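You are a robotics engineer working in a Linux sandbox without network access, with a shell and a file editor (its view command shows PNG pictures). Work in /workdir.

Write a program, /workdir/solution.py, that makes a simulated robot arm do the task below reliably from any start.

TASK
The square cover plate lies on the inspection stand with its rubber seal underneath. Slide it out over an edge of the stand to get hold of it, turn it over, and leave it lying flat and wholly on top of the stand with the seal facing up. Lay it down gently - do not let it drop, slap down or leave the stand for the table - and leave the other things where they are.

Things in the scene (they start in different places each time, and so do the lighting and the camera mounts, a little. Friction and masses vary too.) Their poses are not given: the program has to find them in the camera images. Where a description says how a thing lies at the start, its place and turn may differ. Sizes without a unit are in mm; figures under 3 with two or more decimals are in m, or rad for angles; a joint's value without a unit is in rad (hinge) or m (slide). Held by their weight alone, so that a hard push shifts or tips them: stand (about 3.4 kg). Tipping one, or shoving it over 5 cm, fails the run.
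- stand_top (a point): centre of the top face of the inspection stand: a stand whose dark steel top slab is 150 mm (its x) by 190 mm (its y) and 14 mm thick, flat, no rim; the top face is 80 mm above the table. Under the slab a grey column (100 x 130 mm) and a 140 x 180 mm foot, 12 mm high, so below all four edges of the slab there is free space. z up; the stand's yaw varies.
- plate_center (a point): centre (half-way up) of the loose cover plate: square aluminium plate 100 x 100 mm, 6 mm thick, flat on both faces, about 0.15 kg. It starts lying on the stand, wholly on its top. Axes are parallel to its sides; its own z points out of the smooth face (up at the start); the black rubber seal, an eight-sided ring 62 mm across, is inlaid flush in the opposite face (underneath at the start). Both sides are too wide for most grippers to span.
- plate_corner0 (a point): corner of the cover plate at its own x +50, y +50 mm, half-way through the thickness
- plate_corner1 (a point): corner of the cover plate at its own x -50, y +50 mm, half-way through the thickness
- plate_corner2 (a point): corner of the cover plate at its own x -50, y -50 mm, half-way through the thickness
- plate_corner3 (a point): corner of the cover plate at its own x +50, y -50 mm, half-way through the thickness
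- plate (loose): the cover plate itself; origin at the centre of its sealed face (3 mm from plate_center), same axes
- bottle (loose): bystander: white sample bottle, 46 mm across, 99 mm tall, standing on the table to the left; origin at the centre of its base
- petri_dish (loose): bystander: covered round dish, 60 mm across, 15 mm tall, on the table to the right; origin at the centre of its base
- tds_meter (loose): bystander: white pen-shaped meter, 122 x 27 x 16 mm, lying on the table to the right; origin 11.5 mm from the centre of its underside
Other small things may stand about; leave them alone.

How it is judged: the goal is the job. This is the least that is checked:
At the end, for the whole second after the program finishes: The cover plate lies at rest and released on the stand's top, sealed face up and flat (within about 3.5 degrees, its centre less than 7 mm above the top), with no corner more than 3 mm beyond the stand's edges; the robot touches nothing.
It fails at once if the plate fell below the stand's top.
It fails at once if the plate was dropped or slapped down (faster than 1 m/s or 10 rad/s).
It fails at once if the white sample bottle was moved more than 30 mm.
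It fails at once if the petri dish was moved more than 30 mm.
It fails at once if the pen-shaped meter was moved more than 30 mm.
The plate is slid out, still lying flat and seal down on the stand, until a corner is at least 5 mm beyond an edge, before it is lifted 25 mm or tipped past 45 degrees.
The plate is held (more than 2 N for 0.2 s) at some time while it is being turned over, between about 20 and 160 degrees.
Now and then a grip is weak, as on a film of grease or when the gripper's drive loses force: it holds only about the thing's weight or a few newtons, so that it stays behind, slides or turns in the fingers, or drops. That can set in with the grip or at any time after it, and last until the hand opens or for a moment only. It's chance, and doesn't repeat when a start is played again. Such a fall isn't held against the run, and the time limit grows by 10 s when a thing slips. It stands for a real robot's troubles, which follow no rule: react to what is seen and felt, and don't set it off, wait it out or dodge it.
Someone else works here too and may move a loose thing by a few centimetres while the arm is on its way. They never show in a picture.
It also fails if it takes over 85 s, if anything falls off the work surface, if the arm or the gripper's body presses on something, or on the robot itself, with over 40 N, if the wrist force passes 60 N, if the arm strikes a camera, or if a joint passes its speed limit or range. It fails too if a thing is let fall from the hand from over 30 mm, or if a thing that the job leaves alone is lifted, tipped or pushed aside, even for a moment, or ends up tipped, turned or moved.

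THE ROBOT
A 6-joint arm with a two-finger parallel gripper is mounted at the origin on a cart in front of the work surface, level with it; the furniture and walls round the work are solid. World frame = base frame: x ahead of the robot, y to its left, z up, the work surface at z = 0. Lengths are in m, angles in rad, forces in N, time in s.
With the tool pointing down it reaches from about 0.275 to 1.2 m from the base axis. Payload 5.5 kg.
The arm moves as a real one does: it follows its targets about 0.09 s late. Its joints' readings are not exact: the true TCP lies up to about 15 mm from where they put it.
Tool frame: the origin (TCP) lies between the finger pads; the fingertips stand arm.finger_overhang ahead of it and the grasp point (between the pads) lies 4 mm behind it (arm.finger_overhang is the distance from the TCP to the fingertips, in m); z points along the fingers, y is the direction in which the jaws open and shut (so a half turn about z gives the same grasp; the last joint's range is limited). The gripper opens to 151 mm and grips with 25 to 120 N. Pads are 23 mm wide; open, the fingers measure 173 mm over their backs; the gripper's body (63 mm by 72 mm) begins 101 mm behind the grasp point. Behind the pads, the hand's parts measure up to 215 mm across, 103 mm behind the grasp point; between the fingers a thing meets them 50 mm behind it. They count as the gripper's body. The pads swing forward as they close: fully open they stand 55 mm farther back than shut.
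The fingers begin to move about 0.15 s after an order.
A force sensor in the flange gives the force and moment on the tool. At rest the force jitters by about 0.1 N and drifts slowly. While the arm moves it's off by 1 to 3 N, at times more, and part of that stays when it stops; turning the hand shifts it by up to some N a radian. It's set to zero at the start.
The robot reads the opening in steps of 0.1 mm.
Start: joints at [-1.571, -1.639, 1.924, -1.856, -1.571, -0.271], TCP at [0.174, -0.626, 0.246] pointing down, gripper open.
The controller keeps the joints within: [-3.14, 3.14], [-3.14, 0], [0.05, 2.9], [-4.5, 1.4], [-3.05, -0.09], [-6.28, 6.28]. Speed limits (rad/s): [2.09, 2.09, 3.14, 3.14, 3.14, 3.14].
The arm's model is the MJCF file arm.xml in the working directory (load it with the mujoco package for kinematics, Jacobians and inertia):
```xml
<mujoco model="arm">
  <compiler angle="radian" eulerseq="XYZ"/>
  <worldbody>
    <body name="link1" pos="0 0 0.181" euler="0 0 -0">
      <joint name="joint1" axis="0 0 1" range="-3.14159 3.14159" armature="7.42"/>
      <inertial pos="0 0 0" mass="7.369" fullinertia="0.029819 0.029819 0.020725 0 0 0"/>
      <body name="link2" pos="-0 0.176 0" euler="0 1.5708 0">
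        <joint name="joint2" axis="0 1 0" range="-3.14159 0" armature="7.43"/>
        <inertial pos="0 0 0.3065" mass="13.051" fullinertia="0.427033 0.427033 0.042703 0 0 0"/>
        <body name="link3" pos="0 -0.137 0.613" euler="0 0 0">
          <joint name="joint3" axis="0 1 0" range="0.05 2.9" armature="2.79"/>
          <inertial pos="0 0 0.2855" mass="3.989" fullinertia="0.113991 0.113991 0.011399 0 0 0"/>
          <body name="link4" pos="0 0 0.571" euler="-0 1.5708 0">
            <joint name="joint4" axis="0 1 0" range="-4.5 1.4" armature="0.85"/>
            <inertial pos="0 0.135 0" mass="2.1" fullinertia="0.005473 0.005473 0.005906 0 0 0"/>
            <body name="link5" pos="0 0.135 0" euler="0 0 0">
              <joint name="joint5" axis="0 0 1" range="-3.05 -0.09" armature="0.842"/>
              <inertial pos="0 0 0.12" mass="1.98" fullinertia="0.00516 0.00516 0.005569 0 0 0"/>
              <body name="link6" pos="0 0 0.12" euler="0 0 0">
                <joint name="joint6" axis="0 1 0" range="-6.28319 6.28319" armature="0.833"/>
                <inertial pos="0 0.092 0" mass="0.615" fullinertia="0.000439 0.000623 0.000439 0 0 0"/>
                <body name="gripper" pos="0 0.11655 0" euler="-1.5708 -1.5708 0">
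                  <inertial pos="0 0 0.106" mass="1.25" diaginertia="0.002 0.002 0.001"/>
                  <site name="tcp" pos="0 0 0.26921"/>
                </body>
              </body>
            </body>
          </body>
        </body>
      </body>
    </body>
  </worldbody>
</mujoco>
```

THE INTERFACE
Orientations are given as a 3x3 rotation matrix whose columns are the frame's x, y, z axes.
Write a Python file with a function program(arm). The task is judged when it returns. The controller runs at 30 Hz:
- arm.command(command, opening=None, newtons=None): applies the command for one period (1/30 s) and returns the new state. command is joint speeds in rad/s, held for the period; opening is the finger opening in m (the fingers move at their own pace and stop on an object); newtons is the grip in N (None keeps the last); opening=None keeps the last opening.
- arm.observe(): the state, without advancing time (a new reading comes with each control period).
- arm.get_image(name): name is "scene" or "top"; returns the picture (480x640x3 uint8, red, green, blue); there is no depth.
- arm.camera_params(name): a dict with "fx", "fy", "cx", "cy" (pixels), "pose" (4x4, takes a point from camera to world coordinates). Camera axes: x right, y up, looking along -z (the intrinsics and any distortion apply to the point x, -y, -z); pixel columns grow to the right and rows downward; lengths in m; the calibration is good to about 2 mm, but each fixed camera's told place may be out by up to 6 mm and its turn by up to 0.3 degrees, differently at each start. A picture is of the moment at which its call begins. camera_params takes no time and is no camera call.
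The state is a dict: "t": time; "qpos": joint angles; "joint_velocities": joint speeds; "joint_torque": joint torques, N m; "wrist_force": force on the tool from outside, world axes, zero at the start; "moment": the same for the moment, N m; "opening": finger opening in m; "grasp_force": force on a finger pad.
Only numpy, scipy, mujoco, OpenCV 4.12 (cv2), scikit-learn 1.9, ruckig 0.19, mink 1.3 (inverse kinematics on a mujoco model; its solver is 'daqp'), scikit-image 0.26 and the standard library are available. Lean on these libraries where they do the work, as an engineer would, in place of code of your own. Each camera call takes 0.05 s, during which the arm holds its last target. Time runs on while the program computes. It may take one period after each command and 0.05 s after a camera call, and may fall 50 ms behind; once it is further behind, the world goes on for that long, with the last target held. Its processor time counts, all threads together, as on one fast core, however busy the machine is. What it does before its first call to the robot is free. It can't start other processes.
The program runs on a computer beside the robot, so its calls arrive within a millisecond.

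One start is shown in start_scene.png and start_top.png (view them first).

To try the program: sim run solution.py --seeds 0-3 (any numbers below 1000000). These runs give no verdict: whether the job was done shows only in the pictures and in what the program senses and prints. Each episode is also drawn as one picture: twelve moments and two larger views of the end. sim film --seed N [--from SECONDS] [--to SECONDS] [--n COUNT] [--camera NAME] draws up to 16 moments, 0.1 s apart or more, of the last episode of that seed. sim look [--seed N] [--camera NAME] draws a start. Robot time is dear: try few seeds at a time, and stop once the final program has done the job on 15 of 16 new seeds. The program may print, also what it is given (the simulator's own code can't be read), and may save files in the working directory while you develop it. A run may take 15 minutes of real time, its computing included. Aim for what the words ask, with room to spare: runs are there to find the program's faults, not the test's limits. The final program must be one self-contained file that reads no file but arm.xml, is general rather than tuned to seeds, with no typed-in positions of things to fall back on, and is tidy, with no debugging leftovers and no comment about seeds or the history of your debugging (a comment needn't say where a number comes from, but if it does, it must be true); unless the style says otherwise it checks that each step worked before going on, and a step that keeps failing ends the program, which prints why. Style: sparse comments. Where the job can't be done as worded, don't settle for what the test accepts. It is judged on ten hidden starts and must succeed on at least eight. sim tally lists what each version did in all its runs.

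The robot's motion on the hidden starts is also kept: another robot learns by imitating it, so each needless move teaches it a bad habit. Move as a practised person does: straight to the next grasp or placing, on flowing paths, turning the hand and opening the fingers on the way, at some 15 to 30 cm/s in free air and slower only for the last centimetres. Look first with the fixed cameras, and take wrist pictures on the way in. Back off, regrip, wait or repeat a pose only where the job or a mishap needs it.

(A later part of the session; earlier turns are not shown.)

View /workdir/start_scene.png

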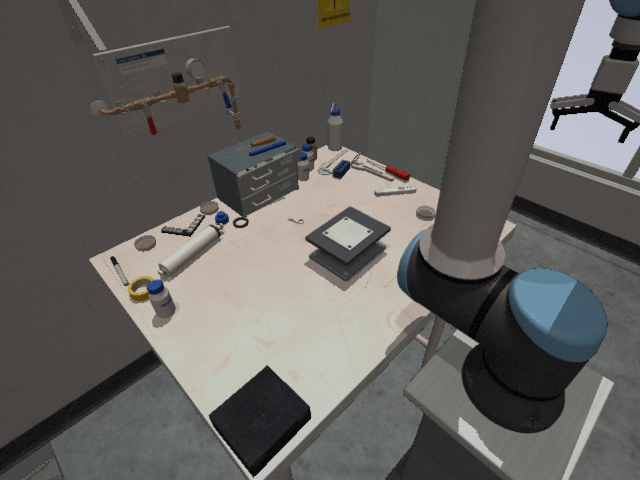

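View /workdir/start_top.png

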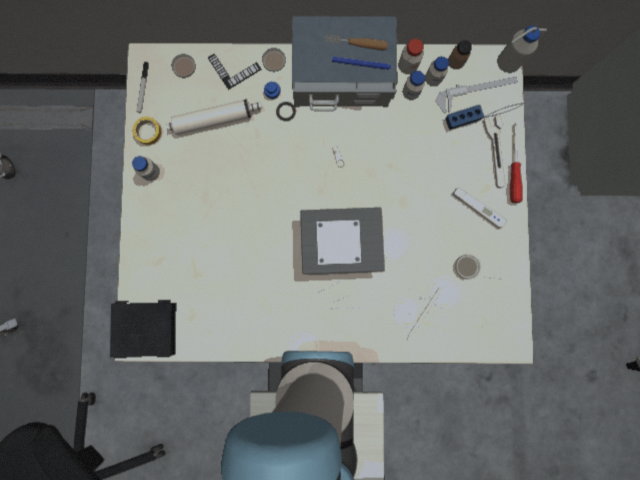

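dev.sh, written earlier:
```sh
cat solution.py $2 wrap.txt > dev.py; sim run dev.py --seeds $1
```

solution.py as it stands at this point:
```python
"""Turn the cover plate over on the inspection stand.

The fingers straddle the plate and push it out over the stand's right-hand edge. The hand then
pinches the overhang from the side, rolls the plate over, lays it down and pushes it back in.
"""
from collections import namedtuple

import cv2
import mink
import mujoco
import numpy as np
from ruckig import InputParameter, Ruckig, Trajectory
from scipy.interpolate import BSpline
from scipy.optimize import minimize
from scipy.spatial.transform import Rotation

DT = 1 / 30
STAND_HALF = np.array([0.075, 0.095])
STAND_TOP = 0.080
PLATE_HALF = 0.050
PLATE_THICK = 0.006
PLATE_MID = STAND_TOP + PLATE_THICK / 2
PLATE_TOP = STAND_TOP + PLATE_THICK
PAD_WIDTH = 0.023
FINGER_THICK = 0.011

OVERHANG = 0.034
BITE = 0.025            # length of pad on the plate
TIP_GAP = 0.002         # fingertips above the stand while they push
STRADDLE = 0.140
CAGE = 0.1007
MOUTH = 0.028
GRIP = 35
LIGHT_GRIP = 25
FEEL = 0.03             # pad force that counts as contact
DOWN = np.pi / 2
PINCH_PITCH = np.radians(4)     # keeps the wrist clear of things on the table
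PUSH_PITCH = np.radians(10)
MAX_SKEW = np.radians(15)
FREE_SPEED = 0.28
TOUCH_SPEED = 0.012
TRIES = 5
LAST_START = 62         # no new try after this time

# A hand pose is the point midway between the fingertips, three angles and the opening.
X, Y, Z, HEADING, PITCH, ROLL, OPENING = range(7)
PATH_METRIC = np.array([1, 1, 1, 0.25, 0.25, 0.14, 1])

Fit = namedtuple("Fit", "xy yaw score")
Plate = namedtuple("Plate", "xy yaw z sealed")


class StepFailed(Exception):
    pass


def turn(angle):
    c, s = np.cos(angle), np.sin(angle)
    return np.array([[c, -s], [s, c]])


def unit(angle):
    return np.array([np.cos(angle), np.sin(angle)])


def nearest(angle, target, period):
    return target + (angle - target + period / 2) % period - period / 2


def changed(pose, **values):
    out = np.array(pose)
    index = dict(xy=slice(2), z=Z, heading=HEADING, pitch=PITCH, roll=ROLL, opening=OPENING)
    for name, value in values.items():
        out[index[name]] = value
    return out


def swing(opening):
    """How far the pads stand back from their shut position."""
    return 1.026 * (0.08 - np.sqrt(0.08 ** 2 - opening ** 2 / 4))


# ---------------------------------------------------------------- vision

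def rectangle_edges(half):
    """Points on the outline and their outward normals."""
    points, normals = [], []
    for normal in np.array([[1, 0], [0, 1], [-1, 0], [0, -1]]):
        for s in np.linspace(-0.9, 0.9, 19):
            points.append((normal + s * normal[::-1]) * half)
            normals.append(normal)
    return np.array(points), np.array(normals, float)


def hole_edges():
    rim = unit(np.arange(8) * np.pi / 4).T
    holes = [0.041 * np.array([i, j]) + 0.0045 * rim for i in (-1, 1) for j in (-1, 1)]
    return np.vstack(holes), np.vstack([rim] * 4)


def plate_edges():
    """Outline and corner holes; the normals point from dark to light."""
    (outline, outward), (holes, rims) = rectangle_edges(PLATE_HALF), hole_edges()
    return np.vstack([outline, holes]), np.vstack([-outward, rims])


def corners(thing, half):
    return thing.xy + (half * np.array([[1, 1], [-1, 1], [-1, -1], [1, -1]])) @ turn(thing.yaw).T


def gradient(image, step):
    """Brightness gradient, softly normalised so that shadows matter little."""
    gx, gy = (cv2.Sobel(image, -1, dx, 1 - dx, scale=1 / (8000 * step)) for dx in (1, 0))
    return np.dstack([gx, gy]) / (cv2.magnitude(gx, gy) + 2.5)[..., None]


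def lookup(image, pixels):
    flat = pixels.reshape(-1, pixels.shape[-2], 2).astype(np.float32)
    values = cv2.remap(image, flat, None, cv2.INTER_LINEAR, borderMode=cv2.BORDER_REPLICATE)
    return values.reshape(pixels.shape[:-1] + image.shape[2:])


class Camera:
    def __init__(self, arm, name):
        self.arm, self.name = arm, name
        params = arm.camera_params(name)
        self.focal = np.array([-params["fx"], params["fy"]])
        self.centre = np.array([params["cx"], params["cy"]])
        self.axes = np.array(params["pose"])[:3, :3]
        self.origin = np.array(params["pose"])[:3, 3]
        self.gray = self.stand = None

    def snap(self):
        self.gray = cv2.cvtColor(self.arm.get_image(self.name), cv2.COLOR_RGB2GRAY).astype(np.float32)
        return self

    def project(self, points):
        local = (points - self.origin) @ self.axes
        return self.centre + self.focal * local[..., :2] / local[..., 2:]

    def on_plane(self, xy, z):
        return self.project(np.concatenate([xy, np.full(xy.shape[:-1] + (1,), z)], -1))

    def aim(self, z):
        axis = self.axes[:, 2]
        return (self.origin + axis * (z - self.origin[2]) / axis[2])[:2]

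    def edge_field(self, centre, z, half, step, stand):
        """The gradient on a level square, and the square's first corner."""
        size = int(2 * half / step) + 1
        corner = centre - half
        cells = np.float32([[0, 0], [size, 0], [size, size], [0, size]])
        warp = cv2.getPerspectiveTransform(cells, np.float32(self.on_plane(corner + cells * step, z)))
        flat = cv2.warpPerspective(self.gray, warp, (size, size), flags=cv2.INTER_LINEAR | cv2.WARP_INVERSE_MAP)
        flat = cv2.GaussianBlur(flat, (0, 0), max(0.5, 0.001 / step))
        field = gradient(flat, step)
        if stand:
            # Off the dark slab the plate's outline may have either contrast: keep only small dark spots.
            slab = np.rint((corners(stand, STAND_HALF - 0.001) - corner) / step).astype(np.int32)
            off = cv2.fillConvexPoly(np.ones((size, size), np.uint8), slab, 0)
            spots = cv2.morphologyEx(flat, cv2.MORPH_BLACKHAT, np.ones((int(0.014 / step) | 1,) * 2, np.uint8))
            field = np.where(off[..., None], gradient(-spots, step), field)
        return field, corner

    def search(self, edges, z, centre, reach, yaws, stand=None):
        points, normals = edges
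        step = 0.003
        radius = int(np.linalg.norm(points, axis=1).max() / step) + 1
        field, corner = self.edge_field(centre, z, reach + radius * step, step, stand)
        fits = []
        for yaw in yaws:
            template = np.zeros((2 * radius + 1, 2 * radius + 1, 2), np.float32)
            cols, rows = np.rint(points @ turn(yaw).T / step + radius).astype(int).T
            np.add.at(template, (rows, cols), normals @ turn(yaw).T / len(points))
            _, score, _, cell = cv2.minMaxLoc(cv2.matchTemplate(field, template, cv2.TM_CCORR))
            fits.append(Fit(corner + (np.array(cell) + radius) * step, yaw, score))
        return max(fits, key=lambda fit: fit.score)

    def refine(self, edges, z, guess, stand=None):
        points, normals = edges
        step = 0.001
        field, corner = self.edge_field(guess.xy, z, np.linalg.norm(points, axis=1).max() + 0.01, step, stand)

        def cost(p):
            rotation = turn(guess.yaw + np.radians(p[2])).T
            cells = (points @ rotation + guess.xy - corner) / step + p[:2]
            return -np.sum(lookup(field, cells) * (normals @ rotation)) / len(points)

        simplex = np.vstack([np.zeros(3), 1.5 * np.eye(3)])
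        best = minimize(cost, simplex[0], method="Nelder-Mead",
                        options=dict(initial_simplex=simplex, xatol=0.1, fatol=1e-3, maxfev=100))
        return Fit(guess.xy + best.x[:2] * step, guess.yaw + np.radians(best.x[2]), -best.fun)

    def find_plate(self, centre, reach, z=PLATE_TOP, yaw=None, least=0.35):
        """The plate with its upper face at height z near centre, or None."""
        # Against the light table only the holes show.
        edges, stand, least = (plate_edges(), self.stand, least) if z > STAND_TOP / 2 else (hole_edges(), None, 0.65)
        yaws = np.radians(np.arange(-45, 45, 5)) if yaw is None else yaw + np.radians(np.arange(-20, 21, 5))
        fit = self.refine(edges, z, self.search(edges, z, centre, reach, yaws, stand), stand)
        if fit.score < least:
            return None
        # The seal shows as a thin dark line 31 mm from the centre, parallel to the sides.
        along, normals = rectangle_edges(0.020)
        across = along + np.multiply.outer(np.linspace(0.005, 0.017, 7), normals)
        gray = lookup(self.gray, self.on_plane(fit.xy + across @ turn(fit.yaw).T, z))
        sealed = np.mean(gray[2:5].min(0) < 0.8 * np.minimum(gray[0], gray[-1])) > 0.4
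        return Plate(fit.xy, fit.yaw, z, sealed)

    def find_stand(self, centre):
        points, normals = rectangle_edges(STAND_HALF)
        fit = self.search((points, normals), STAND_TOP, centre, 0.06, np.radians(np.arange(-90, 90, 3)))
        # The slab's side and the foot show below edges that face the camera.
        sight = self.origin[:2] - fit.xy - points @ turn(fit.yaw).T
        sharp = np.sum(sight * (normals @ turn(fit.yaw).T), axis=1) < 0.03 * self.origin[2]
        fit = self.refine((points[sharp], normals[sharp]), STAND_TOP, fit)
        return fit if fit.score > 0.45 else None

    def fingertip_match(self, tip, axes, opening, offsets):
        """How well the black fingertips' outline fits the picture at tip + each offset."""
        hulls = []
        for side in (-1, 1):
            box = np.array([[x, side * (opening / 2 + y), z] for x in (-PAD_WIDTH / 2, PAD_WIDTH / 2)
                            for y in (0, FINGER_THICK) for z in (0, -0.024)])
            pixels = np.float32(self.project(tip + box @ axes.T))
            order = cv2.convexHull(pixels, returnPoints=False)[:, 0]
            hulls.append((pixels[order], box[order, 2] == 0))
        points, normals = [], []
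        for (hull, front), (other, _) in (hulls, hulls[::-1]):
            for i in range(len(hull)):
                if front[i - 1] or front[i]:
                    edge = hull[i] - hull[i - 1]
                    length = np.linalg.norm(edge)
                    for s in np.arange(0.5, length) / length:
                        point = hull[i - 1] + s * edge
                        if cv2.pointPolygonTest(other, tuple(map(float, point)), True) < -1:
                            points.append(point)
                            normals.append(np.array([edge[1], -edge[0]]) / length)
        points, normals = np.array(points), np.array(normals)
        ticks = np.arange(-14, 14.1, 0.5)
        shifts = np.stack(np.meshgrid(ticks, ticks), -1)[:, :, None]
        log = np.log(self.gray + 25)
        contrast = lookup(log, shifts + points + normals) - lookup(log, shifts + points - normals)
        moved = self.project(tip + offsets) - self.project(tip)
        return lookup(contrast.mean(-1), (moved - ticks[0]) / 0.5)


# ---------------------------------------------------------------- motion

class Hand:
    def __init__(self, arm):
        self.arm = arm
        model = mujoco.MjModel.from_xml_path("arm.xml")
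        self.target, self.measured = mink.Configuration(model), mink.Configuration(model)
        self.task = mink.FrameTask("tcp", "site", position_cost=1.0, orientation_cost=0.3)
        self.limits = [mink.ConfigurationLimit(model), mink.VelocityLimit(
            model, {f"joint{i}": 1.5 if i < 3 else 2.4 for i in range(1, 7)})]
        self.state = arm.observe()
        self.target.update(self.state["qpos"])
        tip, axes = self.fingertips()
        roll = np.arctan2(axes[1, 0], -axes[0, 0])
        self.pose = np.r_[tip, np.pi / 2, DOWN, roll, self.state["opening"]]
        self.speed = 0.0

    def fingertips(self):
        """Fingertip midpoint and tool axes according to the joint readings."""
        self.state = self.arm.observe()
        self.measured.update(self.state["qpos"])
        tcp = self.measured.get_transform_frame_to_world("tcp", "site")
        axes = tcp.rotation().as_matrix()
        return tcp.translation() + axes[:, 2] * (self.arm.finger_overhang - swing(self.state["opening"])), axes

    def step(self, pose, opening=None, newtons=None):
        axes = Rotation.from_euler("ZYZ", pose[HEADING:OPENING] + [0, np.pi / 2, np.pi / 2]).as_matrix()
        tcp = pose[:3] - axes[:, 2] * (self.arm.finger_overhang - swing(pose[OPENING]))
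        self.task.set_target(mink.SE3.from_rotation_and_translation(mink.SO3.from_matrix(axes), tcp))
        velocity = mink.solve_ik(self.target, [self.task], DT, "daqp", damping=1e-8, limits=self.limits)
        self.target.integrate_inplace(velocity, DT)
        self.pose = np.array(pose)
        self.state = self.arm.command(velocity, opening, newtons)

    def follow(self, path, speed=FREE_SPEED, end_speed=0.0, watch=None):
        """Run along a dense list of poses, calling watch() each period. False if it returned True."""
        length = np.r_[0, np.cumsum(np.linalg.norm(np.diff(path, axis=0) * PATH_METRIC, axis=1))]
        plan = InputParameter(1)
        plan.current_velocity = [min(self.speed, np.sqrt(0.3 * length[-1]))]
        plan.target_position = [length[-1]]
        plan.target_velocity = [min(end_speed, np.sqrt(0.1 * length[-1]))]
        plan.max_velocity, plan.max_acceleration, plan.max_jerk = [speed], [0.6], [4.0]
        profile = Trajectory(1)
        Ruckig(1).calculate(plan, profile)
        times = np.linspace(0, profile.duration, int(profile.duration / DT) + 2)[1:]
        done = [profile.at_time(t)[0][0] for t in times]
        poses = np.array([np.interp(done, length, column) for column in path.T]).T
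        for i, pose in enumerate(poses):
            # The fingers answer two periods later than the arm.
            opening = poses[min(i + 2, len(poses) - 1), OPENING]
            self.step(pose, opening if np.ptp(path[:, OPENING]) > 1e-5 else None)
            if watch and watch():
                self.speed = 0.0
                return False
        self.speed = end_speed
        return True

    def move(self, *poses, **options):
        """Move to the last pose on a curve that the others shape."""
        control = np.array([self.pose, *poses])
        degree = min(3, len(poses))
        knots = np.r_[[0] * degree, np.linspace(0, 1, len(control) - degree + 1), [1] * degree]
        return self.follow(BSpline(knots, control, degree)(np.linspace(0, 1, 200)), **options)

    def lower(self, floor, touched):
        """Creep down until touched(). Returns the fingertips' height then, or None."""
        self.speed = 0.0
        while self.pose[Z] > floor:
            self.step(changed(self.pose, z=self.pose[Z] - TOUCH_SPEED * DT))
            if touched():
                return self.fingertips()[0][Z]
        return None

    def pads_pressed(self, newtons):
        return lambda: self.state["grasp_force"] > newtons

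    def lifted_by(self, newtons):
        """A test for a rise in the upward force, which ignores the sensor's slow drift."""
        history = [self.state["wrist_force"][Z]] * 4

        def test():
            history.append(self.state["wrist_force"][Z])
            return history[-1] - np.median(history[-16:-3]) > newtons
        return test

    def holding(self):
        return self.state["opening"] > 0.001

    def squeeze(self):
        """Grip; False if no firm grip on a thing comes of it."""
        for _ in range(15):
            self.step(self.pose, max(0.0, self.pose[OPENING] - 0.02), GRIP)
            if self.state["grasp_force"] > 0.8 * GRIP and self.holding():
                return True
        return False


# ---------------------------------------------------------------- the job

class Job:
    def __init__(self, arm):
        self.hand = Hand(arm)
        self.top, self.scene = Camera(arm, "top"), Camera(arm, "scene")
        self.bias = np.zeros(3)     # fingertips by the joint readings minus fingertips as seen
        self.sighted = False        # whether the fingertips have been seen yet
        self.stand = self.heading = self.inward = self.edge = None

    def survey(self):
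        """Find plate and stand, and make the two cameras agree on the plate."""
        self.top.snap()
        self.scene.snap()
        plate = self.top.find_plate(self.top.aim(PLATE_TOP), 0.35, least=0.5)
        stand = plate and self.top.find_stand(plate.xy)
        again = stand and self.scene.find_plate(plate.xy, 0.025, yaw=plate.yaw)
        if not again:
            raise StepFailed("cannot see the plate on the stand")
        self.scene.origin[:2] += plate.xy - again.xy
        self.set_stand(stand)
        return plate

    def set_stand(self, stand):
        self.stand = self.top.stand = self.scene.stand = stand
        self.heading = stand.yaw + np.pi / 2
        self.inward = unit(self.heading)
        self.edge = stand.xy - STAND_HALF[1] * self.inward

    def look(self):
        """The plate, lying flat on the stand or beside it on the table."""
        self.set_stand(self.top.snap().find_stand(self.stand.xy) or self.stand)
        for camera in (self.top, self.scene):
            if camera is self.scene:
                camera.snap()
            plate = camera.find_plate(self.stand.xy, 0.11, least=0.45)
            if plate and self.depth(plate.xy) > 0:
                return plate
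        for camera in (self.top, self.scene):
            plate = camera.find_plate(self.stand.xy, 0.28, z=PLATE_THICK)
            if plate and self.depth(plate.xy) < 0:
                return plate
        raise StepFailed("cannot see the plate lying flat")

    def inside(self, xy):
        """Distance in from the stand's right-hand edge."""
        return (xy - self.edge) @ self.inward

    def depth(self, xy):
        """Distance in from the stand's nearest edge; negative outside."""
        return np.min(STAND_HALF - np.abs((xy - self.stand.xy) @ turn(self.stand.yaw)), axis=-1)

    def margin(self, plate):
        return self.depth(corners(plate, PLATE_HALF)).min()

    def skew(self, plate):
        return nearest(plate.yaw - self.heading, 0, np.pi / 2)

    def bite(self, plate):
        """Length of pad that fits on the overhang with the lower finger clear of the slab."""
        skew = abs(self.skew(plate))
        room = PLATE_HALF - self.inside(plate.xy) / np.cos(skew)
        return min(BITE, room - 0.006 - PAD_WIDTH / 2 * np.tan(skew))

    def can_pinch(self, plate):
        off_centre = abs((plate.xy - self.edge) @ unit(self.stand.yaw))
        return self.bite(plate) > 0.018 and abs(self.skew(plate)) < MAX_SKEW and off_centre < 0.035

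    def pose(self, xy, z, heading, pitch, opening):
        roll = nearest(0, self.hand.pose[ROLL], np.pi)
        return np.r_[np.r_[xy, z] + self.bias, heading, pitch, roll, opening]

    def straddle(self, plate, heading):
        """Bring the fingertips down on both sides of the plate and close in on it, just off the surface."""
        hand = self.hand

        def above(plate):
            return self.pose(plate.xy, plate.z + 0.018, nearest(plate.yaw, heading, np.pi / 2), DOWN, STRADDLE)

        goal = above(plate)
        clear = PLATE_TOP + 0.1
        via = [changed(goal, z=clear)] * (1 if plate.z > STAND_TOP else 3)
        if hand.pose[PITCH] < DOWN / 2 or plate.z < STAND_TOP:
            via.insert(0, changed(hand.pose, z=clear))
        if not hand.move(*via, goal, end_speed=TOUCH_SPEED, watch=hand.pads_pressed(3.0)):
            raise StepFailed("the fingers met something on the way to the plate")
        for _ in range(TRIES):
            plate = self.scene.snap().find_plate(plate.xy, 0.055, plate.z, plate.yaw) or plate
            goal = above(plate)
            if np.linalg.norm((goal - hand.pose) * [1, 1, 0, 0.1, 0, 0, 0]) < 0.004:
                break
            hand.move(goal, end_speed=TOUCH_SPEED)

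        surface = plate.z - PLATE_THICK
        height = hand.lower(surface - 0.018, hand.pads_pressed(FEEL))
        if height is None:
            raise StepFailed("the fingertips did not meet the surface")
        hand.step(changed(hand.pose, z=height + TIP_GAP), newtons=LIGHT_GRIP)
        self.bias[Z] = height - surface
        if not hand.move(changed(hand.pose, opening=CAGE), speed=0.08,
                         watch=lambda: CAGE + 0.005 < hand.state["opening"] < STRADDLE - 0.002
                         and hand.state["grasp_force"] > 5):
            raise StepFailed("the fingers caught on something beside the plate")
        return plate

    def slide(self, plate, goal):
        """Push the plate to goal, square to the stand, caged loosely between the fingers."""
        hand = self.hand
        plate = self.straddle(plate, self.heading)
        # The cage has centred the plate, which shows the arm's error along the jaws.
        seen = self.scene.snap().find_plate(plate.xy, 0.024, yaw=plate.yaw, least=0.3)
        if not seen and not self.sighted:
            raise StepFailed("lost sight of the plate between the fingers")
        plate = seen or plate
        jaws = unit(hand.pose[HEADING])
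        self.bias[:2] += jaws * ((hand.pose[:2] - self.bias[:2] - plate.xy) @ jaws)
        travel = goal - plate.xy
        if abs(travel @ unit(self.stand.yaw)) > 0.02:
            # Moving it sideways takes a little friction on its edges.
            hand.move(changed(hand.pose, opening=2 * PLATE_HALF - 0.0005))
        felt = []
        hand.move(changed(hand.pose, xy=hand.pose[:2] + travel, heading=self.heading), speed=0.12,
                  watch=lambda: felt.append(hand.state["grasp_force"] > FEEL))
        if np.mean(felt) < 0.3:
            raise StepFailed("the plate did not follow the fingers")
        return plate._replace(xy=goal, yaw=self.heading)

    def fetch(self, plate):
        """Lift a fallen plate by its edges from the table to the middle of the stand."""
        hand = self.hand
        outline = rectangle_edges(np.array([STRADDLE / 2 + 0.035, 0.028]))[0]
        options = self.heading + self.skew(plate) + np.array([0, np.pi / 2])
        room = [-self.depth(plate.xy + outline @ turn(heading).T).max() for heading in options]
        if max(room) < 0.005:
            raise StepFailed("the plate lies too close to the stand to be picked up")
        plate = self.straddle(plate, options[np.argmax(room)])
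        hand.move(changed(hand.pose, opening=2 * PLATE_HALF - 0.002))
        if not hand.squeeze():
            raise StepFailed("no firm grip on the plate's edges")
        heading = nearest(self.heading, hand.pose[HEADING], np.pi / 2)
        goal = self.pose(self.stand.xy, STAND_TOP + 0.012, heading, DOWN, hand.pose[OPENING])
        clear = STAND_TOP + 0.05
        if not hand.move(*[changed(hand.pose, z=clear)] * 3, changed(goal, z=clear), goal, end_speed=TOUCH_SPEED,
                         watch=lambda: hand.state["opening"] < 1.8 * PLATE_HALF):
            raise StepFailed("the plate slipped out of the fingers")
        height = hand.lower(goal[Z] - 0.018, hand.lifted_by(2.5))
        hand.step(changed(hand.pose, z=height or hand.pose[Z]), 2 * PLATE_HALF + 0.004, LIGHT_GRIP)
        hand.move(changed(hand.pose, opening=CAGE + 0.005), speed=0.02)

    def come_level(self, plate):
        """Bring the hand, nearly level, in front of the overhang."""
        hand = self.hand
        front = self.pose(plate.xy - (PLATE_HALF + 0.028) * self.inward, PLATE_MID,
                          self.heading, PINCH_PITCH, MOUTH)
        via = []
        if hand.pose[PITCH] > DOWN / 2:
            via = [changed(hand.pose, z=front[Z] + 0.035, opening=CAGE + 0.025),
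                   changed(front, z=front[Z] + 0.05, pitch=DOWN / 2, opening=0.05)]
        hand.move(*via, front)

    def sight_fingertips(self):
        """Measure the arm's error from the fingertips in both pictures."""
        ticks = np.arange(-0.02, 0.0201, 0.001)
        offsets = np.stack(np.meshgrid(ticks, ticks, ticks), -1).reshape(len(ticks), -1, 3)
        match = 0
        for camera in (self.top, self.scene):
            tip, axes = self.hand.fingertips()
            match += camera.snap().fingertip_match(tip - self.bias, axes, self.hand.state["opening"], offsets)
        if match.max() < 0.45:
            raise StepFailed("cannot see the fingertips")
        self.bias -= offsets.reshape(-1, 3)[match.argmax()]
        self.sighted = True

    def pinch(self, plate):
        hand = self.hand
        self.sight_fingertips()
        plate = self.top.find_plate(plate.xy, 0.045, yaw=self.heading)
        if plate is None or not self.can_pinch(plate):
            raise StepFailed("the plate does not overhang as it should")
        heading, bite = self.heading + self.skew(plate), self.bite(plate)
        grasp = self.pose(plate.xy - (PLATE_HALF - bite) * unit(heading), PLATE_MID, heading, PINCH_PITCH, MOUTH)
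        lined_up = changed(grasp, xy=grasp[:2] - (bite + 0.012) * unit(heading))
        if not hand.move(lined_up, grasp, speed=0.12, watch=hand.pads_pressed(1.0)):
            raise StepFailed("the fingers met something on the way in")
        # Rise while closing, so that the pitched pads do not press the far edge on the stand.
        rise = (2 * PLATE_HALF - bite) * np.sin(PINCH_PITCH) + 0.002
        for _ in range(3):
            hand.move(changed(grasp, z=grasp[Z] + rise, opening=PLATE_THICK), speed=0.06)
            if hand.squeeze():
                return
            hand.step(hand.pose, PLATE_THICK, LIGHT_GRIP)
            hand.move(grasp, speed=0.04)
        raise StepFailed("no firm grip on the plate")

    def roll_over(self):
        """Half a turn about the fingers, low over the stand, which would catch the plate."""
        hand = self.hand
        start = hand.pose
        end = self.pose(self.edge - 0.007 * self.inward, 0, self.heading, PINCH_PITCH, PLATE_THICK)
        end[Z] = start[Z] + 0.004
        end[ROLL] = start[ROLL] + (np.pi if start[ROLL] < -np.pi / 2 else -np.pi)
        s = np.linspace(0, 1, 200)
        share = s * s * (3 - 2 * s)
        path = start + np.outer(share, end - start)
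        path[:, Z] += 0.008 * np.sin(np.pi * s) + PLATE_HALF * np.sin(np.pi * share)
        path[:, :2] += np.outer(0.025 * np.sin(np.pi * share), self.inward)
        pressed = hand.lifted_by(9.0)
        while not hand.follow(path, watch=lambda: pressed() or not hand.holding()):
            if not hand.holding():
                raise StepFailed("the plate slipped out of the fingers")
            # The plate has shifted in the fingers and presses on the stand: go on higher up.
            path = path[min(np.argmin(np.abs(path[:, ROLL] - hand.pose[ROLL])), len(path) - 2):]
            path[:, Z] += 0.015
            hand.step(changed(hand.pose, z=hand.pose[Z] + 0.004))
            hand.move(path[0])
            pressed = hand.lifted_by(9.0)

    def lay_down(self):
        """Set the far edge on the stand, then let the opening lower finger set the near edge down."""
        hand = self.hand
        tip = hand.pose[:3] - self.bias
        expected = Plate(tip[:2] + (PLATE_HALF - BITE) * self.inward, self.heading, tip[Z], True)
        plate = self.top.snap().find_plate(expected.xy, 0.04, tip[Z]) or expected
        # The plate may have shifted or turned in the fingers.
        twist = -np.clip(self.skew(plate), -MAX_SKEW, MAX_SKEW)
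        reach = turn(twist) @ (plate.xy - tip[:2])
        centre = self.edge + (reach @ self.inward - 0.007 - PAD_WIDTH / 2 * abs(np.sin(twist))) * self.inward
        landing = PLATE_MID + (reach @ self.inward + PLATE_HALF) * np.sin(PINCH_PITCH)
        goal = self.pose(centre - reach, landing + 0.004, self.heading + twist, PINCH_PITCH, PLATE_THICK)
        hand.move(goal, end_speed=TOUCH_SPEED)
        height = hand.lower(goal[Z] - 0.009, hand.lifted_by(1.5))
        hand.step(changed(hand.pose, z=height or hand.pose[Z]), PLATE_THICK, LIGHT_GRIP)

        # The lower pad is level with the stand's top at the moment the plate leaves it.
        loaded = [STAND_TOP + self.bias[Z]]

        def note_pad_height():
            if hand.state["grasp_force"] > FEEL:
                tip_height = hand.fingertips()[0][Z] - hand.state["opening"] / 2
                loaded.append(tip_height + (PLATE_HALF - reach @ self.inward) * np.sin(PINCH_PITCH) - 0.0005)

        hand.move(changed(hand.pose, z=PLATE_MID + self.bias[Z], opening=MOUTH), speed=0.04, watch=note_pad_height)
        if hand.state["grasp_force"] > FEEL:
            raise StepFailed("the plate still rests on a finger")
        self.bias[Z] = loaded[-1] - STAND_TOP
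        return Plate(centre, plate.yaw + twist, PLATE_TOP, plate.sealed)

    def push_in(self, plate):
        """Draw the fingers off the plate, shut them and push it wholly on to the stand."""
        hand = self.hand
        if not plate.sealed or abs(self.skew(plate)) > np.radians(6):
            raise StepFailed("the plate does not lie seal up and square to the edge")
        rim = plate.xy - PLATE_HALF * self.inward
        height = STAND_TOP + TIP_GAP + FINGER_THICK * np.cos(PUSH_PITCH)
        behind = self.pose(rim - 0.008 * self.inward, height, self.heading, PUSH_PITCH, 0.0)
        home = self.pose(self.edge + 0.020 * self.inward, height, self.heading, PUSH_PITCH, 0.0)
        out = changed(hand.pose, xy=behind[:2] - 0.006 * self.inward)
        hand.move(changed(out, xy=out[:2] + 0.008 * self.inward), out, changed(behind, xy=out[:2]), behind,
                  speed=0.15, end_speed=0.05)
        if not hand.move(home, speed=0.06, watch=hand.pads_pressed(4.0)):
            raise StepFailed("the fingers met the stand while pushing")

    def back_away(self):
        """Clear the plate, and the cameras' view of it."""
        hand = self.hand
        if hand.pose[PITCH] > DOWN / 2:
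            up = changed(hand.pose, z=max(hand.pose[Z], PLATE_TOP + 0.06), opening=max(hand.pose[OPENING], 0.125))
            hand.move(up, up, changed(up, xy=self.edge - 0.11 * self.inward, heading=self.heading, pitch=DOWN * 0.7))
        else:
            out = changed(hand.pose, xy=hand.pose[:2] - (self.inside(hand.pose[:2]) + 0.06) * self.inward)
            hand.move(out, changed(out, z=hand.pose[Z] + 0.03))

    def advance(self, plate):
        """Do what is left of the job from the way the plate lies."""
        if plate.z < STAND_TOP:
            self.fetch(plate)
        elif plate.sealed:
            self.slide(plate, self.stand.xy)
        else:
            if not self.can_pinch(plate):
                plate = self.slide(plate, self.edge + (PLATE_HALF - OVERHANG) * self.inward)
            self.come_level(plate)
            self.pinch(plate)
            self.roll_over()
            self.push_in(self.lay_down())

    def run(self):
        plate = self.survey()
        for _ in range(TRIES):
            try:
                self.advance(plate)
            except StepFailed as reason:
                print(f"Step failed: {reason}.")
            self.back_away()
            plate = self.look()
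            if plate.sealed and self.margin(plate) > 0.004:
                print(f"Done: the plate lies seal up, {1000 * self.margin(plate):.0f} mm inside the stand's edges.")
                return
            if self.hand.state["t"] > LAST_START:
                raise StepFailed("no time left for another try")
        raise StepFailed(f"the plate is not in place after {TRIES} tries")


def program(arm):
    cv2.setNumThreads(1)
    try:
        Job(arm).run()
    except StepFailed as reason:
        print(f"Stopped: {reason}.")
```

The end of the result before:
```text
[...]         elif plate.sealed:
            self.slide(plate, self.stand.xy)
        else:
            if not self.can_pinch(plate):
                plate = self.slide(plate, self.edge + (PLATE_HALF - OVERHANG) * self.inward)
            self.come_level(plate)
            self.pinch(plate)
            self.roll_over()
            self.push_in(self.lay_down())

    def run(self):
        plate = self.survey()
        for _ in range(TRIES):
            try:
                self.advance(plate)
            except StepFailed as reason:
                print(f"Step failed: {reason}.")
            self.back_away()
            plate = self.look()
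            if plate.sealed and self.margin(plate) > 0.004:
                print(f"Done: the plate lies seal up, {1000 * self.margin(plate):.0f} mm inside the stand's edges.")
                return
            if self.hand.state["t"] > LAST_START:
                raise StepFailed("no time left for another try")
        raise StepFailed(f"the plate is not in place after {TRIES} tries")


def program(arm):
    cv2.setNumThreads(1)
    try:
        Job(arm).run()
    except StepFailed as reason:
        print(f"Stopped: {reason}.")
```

```bash
cd /workdir; python - <<'E'
s=open('solution.py').read()
def rep(a,b):
    global s
    assert s.count(a)==1,(a,s.count(a)); s=s.replace(a,b)
rep("X, Y, Z, HEADING, PITCH, ROLL, OPENING = range(7)","Z, HEADING, PITCH, ROLL, OPENING = range(2, 7)")
rep("STRADDLE = 0.140\nCAGE = 0.1007\nMOUTH = 0.028\n","STRADDLE = 0.145        # openings: over the plate, round it, and for the overhang\nCAGE = 0.1007\nMOUTH = 0.028\n")
rep('''        self.bias[:2] += jaws * ((hand.pose[:2] - self.bias[:2] - plate.xy) @ jaws)
''','''        error = (hand.pose[:2] - self.bias[:2] - plate.xy) @ jaws
''')
rep('''did not follow the fingers")
''','''did not follow the fingers")
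        self.bias[:2] += error * jaws
''')
rep('''        # The plate may have shifted or turned in the fingers.
''','''        if abs(self.skew(plate)) > np.radians(3):
            print(f"The plate has turned {abs(np.degrees(self.skew(plate))):.0f} degrees in the fingers.")
''')
rep('''            # The plate has shifted in the fingers and presses on the stand: go on higher up.
''','''            print("The plate presses on the stand; turning it higher up.")
''')
open('solution.py','w').write(s)
E
sim run solution.py --seeds 2000-2007
```

```text
seed 2000: ran (20.18 s, 0.28 s of it while the program computed)
  peaks (forces smoothed over 0.04 s; joint_speed as a share of its limit): {'wrist_N': 11.11, 'joint_speed': 0.62}
  printed:
    The plate has turned 4 degrees in the fingers.
    Done: the plate lies seal up, 19 mm inside the stand's edges.
seed 2001: ran (19.65 s, 0.28 s of it while the program computed)
  peaks (forces smoothed over 0.04 s; joint_speed as a share of its limit): {'wrist_N': 14.54, 'joint_speed': 0.62}
  printed:
    Done: the plate lies seal up, 22 mm inside the stand's edges.
seed 2002: ran (19.44 s, 0.28 s of it while the program computed)
  peaks (forces smoothed over 0.04 s; joint_speed as a share of its limit): {'wrist_N': 14.87, 'joint_speed': 0.62}
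  printed:
    Done: the plate lies seal up, 21 mm inside the stand's edges.
seed 2003: ran (19.13 s, 0.27 s of it while the program computed)
  peaks (forces smoothed over 0.04 s; joint_speed as a share of its limit): {'wrist_N': 12.3, 'joint_speed': 0.62}
  printed:
    Done: the plate lies seal up, 21 mm inside the stand's edges.
seed 2004: ran (19.05 s, 0.22 s of it while the program computed)
  peaks (forces smoothed over 0.04 s; joint_speed as a share of its limit): {'wrist_N': 4.11, 'joint_speed': 0.62}
  printed:
    The plate has turned 3 degrees in the fingers.
    Done: the plate lies seal up, 21 mm inside the stand's edges.
seed 2005: ran (19.64 s, 0.28 s of it while the program computed)
  peaks (forces smoothed over 0.04 s; joint_speed as a share of its limit): {'wrist_N': 11.07, 'joint_speed': 0.62}
  printed:
    Done: the plate lies seal up, 20 mm inside the stand's edges.
seed 2006: ran (19.52 s, 0.29 s of it while the program computed)
  peaks (forces smoothed over 0.04 s; joint_speed as a share of its limit): {'wrist_N': 8.22, 'joint_speed': 0.62}
  printed:
    Done: the plate lies seal up, 20 mm inside the stand's edges.
seed 2007: ran (19.35 s, 0.28 s of it while the program computed)
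  peaks (forces smoothed over 0.04 s; joint_speed as a share of its limit): {'wrist_N': 11.06, 'joint_speed': 0.62}
  printed:
    Done: the plate lies seal up, 20 mm inside the stand's edges.
seed 2000 drawn, picture: /workdir/pics/film_44_2000.png
seed 2001 drawn, picture: /workdir/pics/film_44_2001.png
seed 2002 drawn, picture: /workdir/pics/film_44_2002.png
seed 2003 drawn, picture: /workdir/pics/film_44_2003.png
seed 2004 drawn, picture: /workdir/pics/film_44_2004.png
seed 2005 drawn, picture: /workdir/pics/film_44_2005.png
seed 2006 drawn, picture: /workdir/pics/film_44_2006.png
seed 2007 drawn, picture: /workdir/pics/film_44_2007.png
8 run
```

```bash
cd /workdir; sim run solution.py --seeds 2008-2015 | grep -v drawn; python - <<'E'
import cv2,glob,numpy as np
ims=[cv2.imread(glob.glob(f'pics/film_*_{s}.png')[0])[675+40:675+370,100:560] for s in range(2000,2016)]
cv2.imwrite('m.png',np.vstack([np.hstack(ims[i:i+4]) for i in range(0,16,4)]))
E
```

View /workdir/m.png

```text
seed 2008: ran (19.24 s, 0.28 s of it while the program computed)
  peaks (forces smoothed over 0.04 s; joint_speed as a share of its limit): {'wrist_N': 6.52, 'joint_speed': 0.62}
  printed:
    Done: the plate lies seal up, 20 mm inside the stand's edges.
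seed 2009: ran (19.45 s, 0.28 s of it while the program computed)
  peaks (forces smoothed over 0.04 s; joint_speed as a share of its limit): {'wrist_N': 13.91, 'joint_speed': 0.62}
  printed:
    Done: the plate lies seal up, 20 mm inside the stand's edges.
seed 2010: ran (19.82 s, 0.28 s of it while the program computed)
  peaks (forces smoothed over 0.04 s; joint_speed as a share of its limit): {'wrist_N': 15.65, 'joint_speed': 0.62}
  printed:
    The plate has turned 4 degrees in the fingers.
    Done: the plate lies seal up, 20 mm inside the stand's edges.
seed 2011: ran (18.63 s, 0.27 s of it while the program computed)
  peaks (forces smoothed over 0.04 s; joint_speed as a share of its limit): {'wrist_N': 10.23, 'joint_speed': 0.62}
  printed:
    Done: the plate lies seal up, 20 mm inside the stand's edges.
seed 2012: ran (19.67 s, 0.28 s of it while the program computed)
  peaks (forces smoothed over 0.04 s; joint_speed as a share of its limit): {'wrist_N': 7.42, 'joint_speed': 0.62}
  printed:
    Done: the plate lies seal up, 22 mm inside the stand's edges.
seed 2013: ran (19.43 s, 0.27 s of it while the program computed)
  peaks (forces smoothed over 0.04 s; joint_speed as a share of its limit): {'wrist_N': 14.22, 'joint_speed': 0.62}
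  printed:
    Done: the plate lies seal up, 20 mm inside the stand's edges.
seed 2014: ran (19.37 s, 0.27 s of it while the program computed)
  peaks (forces smoothed over 0.04 s; joint_speed as a share of its limit): {'wrist_N': 11.56, 'joint_speed': 0.62}
  printed:
    Done: the plate lies seal up, 22 mm inside the stand's edges.
seed 2015: ran (19.22 s, 0.26 s of it while the program computed)
  peaks (forces smoothed over 0.04 s; joint_speed as a share of its limit): {'wrist_N': 10.56, 'joint_speed': 0.62}
  printed:
    Done: the plate lies seal up, 21 mm inside the stand's edges.
8 run
```

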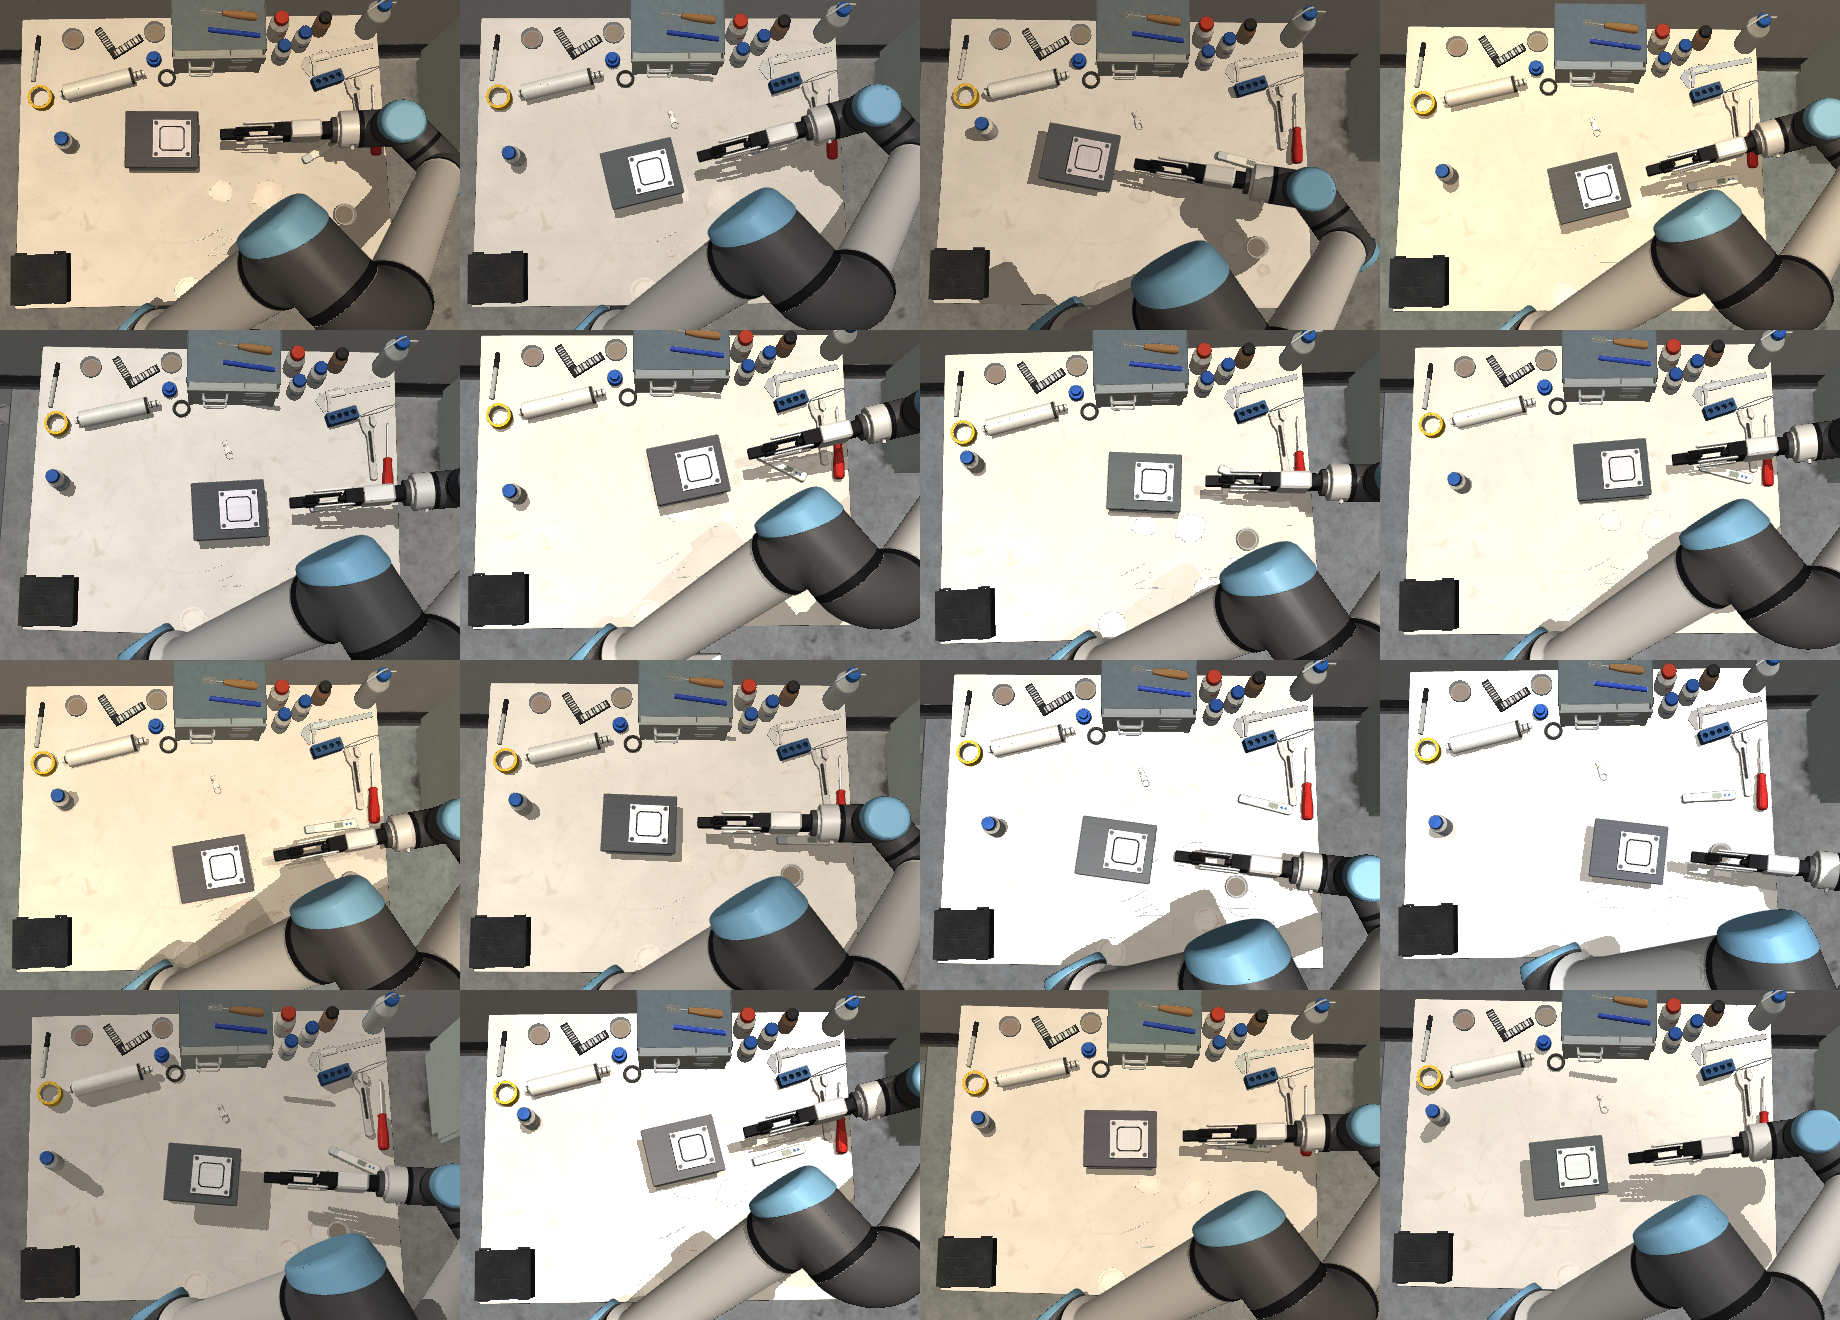

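```bash
cd /workdir; python - <<'E'
import subprocess,cv2,numpy as np
R=[]
for s in (2005,2006,2011,2013,2014,2008):
    f=subprocess.run(f'sim film --seed {s} --from 0 --to 30 --n 2 --camera scene',shell=True,capture_output=True,text=True).stdout.split()[-1]
    im=cv2.imread(f); h,w=im.shape[:2]; W=h*4//3; print(im.shape)
    a,b=im[:,:W],im[:,W:2*W]; sl=np.s_[int(.25*h):int(.62*h),int(.4*W):int(.82*W)]
    R.append(cv2.resize(np.hstack([a[sl],b[sl],np.clip(cv2.absdiff(a,b)[sl].astype(int)*4,0,255).astype(np.uint8)]),(990,220),interpolation=cv2.INTER_CUBIC))
cv2.imwrite('m.png',np.vstack([np.hstack(R[i:i+2]) for i in (0,2,4)]))
E
sim tally | tail -8
```

View /workdir/m.png

```text
(450, 1200, 3)
(450, 1200, 3)
(450, 1200, 3)
(450, 1200, 3)
(450, 1200, 3)
(450, 1200, 3)
version 12, dev.py: 1 runs, on seeds 106; peak wrist force 26 N, highest fall 0 mm, largest shift of a thing to be left alone 0 mm
version 13, dev.py: 1 runs, on seeds 107; peak wrist force 40 N, highest fall 0 mm, largest shift of a thing to be left alone 0 mm
version 14, dev.py: 1 runs, on seeds 105; peak wrist force 23 N, highest fall 0 mm, largest shift of a thing to be left alone 0 mm
version 15, dev.py: 1 runs, on seeds 106; peak wrist force 12 N, highest fall 0 mm, largest shift of a thing to be left alone 0 mm
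version 16, dev.py: 1 runs, on seeds 103; peak wrist force 16 N, highest fall 7 mm, largest shift of a thing to be left alone 0 mm
version 17, dev.py: 1 runs, on seeds 103; peak wrist force 14 N, highest fall 5 mm, largest shift of a thing to be left alone 0 mm
version 18, dev.py: 1 runs, on seeds 101; peak wrist force 7 N, highest fall 7 mm, largest shift of a thing to be left alone 0 mm
version 19, solution.py as it stands: 16 runs, on seeds 2000-2015; peak wrist force 16 N, highest fall 0 mm, largest shift of a thing to be left alone 0 mm
```

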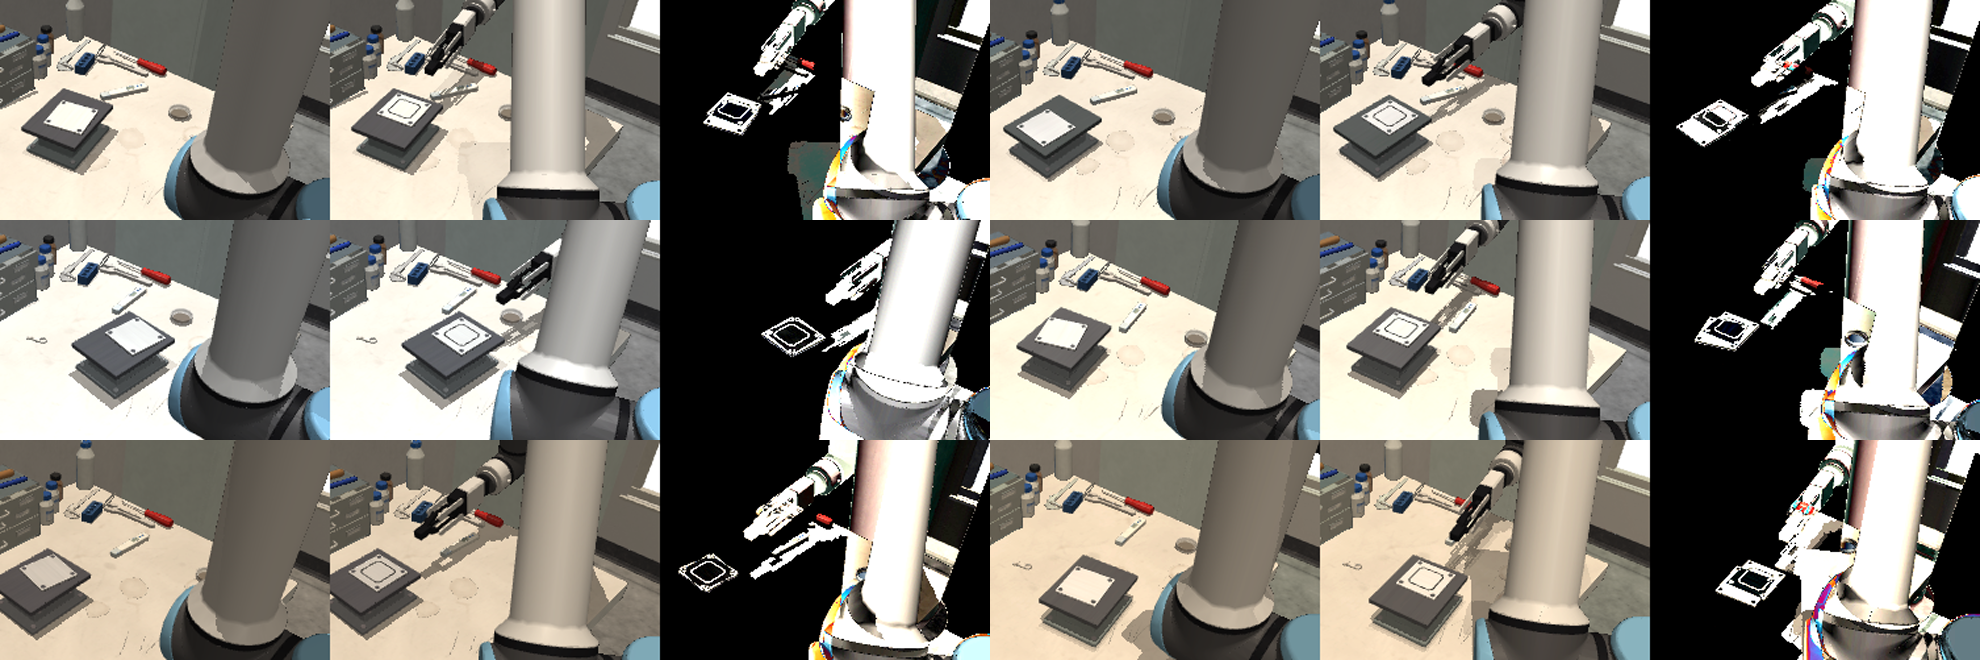

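```bash
cd /workdir; sim tally; mkdir -p dev && mv probe*.py dev.py dev.sh wrap.txt inj*.txt i.txt lib.py kin.py occ.py offl*.py show.py view.py lg.py m.png m2.png d looks dev/; rm -rf __pycache__; ls
```

```text
versions 1-7: 18 runs
version 8, dev.py: 8 runs, on seeds 100-107; peak wrist force 15 N, highest fall 0 mm, largest shift of a thing to be left alone 0 mm
version 9, dev.py: 1 runs, on seeds 100; peak wrist force 6 N, highest fall 0 mm, largest shift of a thing to be left alone 0 mm
version 10, dev.py: 1 runs, on seeds 104; peak wrist force 15 N, highest fall 7 mm, largest shift of a thing to be left alone 0 mm
version 11, dev.py: 1 runs, on seeds 105; peak wrist force 61 N, highest fall 0 mm, largest shift of a thing to be left alone 0 mm
version 12, dev.py: 1 runs, on seeds 106; peak wrist force 26 N, highest fall 0 mm, largest shift of a thing to be left alone 0 mm
version 13, dev.py: 1 runs, on seeds 107; peak wrist force 40 N, highest fall 0 mm, largest shift of a thing to be left alone 0 mm
version 14, dev.py: 1 runs, on seeds 105; peak wrist force 23 N, highest fall 0 mm, largest shift of a thing to be left alone 0 mm
version 15, dev.py: 1 runs, on seeds 106; peak wrist force 12 N, highest fall 0 mm, largest shift of a thing to be left alone 0 mm
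version 16, dev.py: 1 runs, on seeds 103; peak wrist force 16 N, highest fall 7 mm, largest shift of a thing to be left alone 0 mm
version 17, dev.py: 1 runs, on seeds 103; peak wrist force 14 N, highest fall 5 mm, largest shift of a thing to be left alone 0 mm
version 18, dev.py: 1 runs, on seeds 101; peak wrist force 7 N, highest fall 7 mm, largest shift of a thing to be left alone 0 mm
version 19, solution.py as it stands: 16 runs, on seeds 2000-2015; peak wrist force 16 N, highest fall 0 mm, largest shift of a thing to be left alone 0 mm
arm.xml
dev
pics
solution.py
start_scene.png
start_top.png
```

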